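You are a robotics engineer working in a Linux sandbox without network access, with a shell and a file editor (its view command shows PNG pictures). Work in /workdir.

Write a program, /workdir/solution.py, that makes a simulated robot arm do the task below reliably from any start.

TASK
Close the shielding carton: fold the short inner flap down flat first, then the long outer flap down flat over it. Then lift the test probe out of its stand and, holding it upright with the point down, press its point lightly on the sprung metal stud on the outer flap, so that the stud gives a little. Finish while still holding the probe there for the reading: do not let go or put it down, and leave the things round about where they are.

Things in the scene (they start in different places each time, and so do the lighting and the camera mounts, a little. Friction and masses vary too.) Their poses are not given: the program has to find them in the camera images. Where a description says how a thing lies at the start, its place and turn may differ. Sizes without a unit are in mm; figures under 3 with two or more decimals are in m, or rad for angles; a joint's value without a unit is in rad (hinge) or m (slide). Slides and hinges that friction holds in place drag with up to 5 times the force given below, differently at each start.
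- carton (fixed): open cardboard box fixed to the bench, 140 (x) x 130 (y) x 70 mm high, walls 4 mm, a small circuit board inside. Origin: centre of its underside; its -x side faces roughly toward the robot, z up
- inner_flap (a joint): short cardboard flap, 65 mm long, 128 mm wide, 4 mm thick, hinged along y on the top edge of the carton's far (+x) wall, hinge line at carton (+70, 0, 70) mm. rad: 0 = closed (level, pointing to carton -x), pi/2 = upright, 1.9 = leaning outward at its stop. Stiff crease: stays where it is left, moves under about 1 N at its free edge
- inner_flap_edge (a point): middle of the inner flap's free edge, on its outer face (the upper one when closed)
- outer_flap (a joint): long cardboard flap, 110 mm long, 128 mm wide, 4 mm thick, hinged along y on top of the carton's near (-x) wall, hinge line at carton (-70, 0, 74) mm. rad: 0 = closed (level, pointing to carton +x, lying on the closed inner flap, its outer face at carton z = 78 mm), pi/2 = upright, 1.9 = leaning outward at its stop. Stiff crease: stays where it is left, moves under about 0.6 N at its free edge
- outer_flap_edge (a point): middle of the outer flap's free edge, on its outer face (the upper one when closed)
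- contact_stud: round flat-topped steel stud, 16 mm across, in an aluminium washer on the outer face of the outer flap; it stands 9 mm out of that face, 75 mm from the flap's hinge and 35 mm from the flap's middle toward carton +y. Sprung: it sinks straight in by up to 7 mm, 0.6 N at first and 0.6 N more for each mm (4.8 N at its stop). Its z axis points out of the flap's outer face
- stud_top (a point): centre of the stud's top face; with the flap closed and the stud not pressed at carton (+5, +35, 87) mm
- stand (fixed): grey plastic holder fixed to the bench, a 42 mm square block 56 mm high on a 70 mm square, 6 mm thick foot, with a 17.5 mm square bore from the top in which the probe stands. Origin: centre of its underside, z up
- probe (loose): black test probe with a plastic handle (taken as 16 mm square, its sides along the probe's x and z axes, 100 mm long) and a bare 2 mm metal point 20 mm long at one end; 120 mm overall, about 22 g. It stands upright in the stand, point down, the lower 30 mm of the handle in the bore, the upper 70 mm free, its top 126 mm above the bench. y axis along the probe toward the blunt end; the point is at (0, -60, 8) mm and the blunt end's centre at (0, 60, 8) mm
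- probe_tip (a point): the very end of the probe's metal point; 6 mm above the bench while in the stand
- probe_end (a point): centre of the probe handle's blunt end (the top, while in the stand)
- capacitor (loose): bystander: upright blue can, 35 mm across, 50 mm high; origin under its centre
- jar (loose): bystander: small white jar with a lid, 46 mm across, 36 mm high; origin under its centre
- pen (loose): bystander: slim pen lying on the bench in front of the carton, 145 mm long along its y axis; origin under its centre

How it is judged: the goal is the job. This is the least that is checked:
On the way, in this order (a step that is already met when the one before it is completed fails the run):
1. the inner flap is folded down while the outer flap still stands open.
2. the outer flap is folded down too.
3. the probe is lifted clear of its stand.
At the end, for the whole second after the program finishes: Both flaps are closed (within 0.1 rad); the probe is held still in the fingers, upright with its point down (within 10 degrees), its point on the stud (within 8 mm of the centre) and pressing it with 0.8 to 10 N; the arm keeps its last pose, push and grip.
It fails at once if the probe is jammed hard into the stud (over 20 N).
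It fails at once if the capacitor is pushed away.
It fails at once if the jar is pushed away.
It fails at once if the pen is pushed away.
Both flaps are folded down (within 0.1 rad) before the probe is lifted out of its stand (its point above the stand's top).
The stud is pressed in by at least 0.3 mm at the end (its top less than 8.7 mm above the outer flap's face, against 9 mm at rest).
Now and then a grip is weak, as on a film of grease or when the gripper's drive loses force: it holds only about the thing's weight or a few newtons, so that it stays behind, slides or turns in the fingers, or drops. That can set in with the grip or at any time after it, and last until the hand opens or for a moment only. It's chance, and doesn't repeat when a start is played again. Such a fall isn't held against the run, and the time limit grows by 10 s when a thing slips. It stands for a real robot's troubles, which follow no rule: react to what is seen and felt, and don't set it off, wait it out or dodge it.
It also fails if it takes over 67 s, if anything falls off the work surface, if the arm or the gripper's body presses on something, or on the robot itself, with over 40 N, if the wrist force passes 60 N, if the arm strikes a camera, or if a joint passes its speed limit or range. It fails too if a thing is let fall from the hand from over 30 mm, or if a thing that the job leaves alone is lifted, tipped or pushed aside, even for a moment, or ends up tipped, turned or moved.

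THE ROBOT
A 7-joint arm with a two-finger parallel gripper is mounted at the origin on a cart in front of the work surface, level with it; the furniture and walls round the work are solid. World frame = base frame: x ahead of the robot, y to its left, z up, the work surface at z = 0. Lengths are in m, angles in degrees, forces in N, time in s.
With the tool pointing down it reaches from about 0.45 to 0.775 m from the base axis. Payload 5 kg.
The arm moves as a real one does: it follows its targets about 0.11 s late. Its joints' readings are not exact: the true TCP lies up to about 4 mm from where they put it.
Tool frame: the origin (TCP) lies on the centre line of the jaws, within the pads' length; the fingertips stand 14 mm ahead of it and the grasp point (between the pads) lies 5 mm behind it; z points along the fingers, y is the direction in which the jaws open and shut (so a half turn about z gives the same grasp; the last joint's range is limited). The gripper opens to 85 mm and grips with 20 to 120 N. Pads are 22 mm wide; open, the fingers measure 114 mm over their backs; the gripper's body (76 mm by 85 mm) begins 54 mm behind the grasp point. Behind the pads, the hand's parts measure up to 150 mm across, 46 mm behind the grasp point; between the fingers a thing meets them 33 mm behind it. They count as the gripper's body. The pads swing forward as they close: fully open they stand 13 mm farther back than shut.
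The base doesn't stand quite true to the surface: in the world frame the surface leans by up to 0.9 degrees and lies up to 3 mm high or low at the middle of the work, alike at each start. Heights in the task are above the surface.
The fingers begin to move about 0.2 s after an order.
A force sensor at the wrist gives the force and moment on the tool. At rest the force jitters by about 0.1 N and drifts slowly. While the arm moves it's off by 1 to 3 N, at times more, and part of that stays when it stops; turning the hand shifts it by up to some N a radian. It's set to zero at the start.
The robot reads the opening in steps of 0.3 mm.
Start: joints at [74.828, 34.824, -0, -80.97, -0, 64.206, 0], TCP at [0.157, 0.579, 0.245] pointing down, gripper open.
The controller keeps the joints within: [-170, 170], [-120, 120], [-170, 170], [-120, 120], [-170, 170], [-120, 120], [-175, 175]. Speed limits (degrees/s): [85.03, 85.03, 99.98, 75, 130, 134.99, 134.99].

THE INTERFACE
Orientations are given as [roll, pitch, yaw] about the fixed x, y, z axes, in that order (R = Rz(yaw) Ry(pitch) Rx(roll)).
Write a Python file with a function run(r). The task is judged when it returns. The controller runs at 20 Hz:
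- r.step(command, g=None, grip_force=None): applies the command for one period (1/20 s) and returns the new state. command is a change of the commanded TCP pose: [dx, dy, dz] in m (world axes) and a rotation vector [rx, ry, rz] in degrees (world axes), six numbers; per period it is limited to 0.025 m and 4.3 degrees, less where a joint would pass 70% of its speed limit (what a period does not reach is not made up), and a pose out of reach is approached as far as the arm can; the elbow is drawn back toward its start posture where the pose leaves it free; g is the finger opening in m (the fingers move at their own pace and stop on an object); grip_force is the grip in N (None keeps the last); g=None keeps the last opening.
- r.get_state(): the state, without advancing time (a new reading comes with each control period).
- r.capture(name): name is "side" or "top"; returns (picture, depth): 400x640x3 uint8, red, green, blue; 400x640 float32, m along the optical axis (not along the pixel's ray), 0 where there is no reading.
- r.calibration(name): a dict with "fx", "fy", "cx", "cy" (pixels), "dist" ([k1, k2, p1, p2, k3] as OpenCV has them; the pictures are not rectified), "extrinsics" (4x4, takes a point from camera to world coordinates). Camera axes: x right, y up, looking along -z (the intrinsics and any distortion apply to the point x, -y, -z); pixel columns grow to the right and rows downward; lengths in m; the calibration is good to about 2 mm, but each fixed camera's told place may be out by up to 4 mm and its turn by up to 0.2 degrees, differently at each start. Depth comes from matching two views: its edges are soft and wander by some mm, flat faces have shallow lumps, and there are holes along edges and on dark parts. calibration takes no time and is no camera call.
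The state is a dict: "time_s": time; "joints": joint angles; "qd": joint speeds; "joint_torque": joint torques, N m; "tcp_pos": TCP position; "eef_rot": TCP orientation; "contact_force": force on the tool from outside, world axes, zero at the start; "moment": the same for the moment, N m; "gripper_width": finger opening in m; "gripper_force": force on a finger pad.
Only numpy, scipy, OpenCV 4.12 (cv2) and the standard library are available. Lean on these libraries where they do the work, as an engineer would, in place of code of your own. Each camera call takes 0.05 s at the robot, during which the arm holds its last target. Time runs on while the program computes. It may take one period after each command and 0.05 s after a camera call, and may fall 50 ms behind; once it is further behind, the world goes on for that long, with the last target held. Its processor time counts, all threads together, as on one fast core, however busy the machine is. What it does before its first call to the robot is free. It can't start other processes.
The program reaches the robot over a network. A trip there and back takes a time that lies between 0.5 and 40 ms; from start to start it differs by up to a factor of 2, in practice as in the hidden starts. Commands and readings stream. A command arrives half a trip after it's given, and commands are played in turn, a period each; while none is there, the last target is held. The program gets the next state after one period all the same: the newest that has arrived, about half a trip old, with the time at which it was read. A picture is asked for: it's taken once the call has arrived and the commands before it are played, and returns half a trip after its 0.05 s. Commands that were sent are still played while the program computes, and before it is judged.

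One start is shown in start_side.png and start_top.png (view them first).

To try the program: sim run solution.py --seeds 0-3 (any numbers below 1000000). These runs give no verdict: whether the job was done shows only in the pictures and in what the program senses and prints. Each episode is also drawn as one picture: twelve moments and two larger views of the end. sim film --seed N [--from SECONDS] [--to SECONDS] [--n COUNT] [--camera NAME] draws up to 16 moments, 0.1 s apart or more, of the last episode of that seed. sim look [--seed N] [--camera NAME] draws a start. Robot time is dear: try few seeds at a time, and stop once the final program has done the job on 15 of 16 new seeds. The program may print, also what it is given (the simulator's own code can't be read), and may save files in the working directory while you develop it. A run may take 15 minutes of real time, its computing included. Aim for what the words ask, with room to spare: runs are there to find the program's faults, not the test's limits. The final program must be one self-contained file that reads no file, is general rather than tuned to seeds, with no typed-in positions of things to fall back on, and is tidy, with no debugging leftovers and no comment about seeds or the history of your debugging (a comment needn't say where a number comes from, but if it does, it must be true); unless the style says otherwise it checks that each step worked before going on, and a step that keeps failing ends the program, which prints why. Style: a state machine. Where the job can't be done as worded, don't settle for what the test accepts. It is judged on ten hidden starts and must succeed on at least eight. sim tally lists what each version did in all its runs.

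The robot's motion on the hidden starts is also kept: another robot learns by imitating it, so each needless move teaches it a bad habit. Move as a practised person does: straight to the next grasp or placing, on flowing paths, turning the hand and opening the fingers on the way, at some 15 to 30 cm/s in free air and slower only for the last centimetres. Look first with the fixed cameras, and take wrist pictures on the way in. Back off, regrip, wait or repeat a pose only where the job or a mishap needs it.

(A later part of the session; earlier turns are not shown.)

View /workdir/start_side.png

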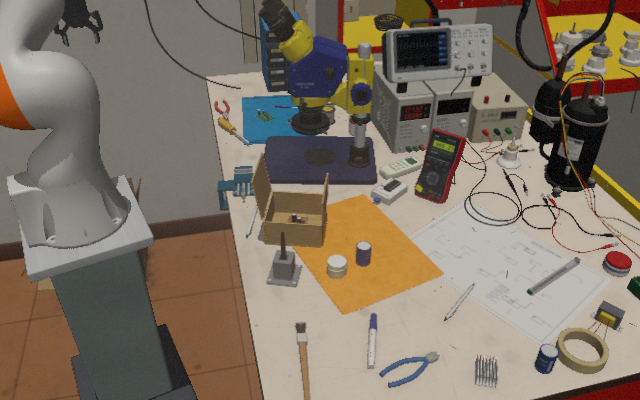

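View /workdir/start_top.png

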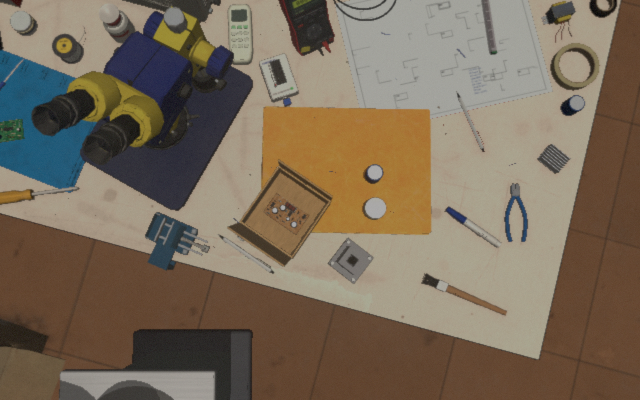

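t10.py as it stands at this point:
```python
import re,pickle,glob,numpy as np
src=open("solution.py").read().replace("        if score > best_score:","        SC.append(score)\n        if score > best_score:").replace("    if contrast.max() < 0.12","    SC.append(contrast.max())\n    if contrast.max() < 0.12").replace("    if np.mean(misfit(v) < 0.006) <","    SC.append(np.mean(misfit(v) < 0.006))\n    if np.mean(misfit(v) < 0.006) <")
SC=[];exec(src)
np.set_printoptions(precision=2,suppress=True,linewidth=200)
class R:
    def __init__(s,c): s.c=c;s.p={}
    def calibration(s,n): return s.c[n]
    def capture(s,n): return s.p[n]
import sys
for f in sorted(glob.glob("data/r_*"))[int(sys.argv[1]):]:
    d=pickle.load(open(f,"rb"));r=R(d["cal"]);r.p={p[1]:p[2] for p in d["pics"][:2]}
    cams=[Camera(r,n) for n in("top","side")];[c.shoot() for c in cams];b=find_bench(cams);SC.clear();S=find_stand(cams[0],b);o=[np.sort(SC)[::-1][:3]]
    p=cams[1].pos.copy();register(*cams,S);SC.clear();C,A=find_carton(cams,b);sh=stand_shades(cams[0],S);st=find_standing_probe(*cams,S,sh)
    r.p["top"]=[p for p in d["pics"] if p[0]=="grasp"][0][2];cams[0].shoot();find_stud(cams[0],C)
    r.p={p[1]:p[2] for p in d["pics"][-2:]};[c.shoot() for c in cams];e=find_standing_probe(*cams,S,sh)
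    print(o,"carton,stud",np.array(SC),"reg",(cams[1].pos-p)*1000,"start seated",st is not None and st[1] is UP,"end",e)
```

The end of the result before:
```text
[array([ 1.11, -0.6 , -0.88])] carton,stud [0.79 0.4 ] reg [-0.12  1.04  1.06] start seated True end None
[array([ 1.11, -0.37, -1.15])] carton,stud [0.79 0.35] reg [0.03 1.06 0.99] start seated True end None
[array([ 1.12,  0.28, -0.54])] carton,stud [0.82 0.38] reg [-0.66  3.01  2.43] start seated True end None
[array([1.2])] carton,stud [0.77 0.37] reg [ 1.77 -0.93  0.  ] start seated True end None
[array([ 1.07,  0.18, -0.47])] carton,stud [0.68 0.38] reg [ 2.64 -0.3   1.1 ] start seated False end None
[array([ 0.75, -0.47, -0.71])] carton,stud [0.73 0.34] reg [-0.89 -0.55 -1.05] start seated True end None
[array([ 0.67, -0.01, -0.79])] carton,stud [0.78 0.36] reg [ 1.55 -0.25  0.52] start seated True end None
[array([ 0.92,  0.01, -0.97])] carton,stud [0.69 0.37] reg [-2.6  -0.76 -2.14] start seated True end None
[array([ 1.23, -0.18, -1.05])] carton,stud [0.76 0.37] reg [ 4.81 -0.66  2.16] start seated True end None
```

```bash
cd /workdir; sed -i 's/"start seated",st is not None and st\[1\] is UP/"start seated",st is not None and (st[1] is UP or st[1])/' t10.py; python3 t10.py 8 | head -1; (cat dev.py; echo "TICKS=[14,18,22,26,30]"; cat fault.py) > devf.py; sim run devf.py --seeds 8-11
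```

```text
[array([ 1.07,  0.18, -0.47])] carton,stud [0.68 0.38] reg [ 2.64 -0.3   1.1 ] start seated [-0.02 -0.05  1.  ] end None
seed 8: ran (42.17 s, 0.27 s of it while the program computed)
  peaks (forces smoothed over 0.04 s; joint_speed as a share of its limit): {'wrist_N': 23.75, 'joint_speed': 0.7}
  printed:
    [survey 0.4s F0 gf0] DROP at 18
    [fold_inner 6.0s F25 gf12] [fold_outer 9.3s F28 gf13] [reach_probe 10.9s F13 gf0] [grasp 11.5s F4 gf50] <probe ([0.0, 0.0, -1.0], 0) > [lift 12.6s F5 gf50] the probe fell from the fingers; going to FIND_PROBE
    [aim 13.1s F4 gf0] <standing ([9.0, 1.0, 40.0], [-0.45, -0.04, 0.89]) > [find_probe 14.2s F9 gf0] [reach_probe 17.1s F6 gf0] [grasp 18.7s F14 gf48] <probe ([0.0, 0.0, -3.0], 0) > [lift 19.9s F6 gf48] <probe ([0.0, 0.0, -2.0], 0) > [aim 21.1s F5 gf48] the stud is not felt to give; going to AIM
    [press 22.5s F9 gf49] <probe ([1.0, -1.0, 9.0], 1) > [aim 23.2s F4 gf48] the stud is not felt to give; going to AIM
    [press 26.7s F7 gf49] <probe ([0.0, 0.0, 2.0], 0) > [aim 27.4s F5 gf48] the stud is not felt to give; going to AIM
    [press 28.9s F8 gf49] <probe ([-1.1, 1.0, 7.0], 1) > [aim 29.8s F5 gf48] the stud is not felt to give; going to AIM
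    [press 33.2s F6 gf49] <probe ([0.0, 0.0, -1.0], 0) > [aim 34.0s F5 gf48] the stud is not felt to give; going to AIM
    [press 36.5s F6 gf49] <probe ([0.0, 0.0, 1.0], 0) > [aim 37.2s F5 gf48] the stud is not felt to give; going to AIM
    [press 39.7s F6 gf49] stopped: AIM keeps failing: the stud is not felt to give
    
    end fz [-0.24 -0.29] stud [ 1.3 34.8 87. ] C [ 0.489 -0.25  -0.001] -0.5 hold [ 0.   0.  93.5]
seed 9: ran (25.74 s, 0.21 s of it while the program computed)
  peaks (forces smoothed over 0.04 s; joint_speed as a share of its limit): {'wrist_N': 21.61, 'joint_speed': 0.6}
  printed:
    [survey 0.3s F0 gf0] DROP at 26
    [fold_inner 6.5s F24 gf11] [fold_outer 9.9s F24 gf11] [reach_probe 11.5s F10 gf0] [grasp 12.5s F24 gf52] <probe ([3.2, -1.1, -3.9], 2) > [lift 13.6s F5 gf51] <probe ([0.0, 0.0, -38.0], 0) > the probe met something on the way; going to AIM
    [aim 15.3s F12 gf48] <probe ([0.0, 0.0, 5.0], 0) > [aim 15.9s F3 gf48] the stud is not felt to give; going to AIM
    [press 20.4s F4 gf49] <probe ([0.7, -0.2, -6.0], 1) > [aim 20.9s F3 gf48] <probe ([-1.6, 0.5, -5.0], 1) > holding the probe on the stud with 2.0 N
    [press 23.3s F2 gf48] 
    end fz [1.52 1.53] stud [ 4.1 35.6 87. ] C [ 0.573 -0.264 -0.001] -0.43 hold [ -1.   -0.  119.8]
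seed 10: ran (25.26 s, 0.23 s of it while the program computed)
  peaks (forces smoothed over 0.04 s; joint_speed as a share of its limit): {'wrist_N': 20.51, 'joint_speed': 0.6}
  printed:
    [survey 0.4s F0 gf0] DROP at 14
    [fold_inner 6.4s F19 gf9] [fold_outer 9.6s F22 gf11] [reach_probe 11.3s F14 gf0] [grasp 12.3s F19 gf53] <probe ([-1.5, 0.7, -4.0], 1) > [lift 13.3s F2 gf0] the probe fell from the fingers; going to FIND_PROBE
    [aim 13.6s F1 gf0] <standing ([3.0, 5.0, 39.0], [-0.19, -0.26, 0.95]) > [find_probe 15.0s F4 gf0] [reach_probe 17.9s F4 gf0] [grasp 18.7s F3 gf55] <probe ([1.5, -0.8, -6.0], 1) > [lift 19.7s F4 gf55] <probe ([-3.0, 1.5, -2.9], 2) > [aim 20.9s F3 gf55] <probe ([0.0, 0.0, -4.0], 0) > holding the probe on the stud with 1.9 N
    [press 22.8s F2 gf55] 
    end fz [1.63 1.55] stud [ 4.2 33.3 87. ] C [ 0.514 -0.246 -0.001] -0.55 hold [-1.6  0.  92.1]
seed 11: ran (28.93 s, 0.26 s of it while the program computed)
  peaks (forces smoothed over 0.04 s; joint_speed as a share of its limit): {'wrist_N': 24.02, 'joint_speed': 0.6}
  printed:
    [survey 0.4s F0 gf0] DROP at 26
    [fold_inner 6.2s F17 gf8] [fold_outer 9.5s F24 gf11] [reach_probe 11.1s F23 gf0] [grasp 11.8s F6 gf53] <probe ([-0.8, 1.4, -1.0], 1) > [lift 12.9s F3 gf52] <probe ([0.0, 0.0, -33.0], 0) > the probe met something on the way; going to AIM
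    [aim 14.8s F11 gf49] <probe ([0.0, 0.0, 1.0], 0) > [aim 15.2s F2 gf49] <probe ([7.0, -12.2, 3.1], 9) > the probe turned in the fingers; going to AIM
    [press 19.2s F3 gf19] <probe ([3.0, -5.3, 4.2], 4) > [aim 19.9s F4 gf18] <probe ([-4.6, 8.0, 4.5], 6) > the probe turned in the fingers; going to AIM
    [press 22.8s F3 gf18] <probe ([-1.5, 2.6, 7.1], 2) > [aim 23.3s F2 gf18] <probe ([2.2, -3.9, 6.1], 3) > holding the probe on the stud with 2.0 N
    [press 26.4s F2 gf18] 
    end fz [1.8  1.74] stud [ 5.2 30.5 87. ] C [ 0.549 -0.245 -0.001] -0.6 hold [ 13.1   0.  126.1]
seed 8 drawn, picture: /workdir/pics/film_28_8.png
seed 9 drawn, picture: /workdir/pics/film_28_9.png
seed 10 drawn, picture: /workdir/pics/film_28_10.png
seed 11 drawn, picture: /workdir/pics/film_28_11.png
4 run
```

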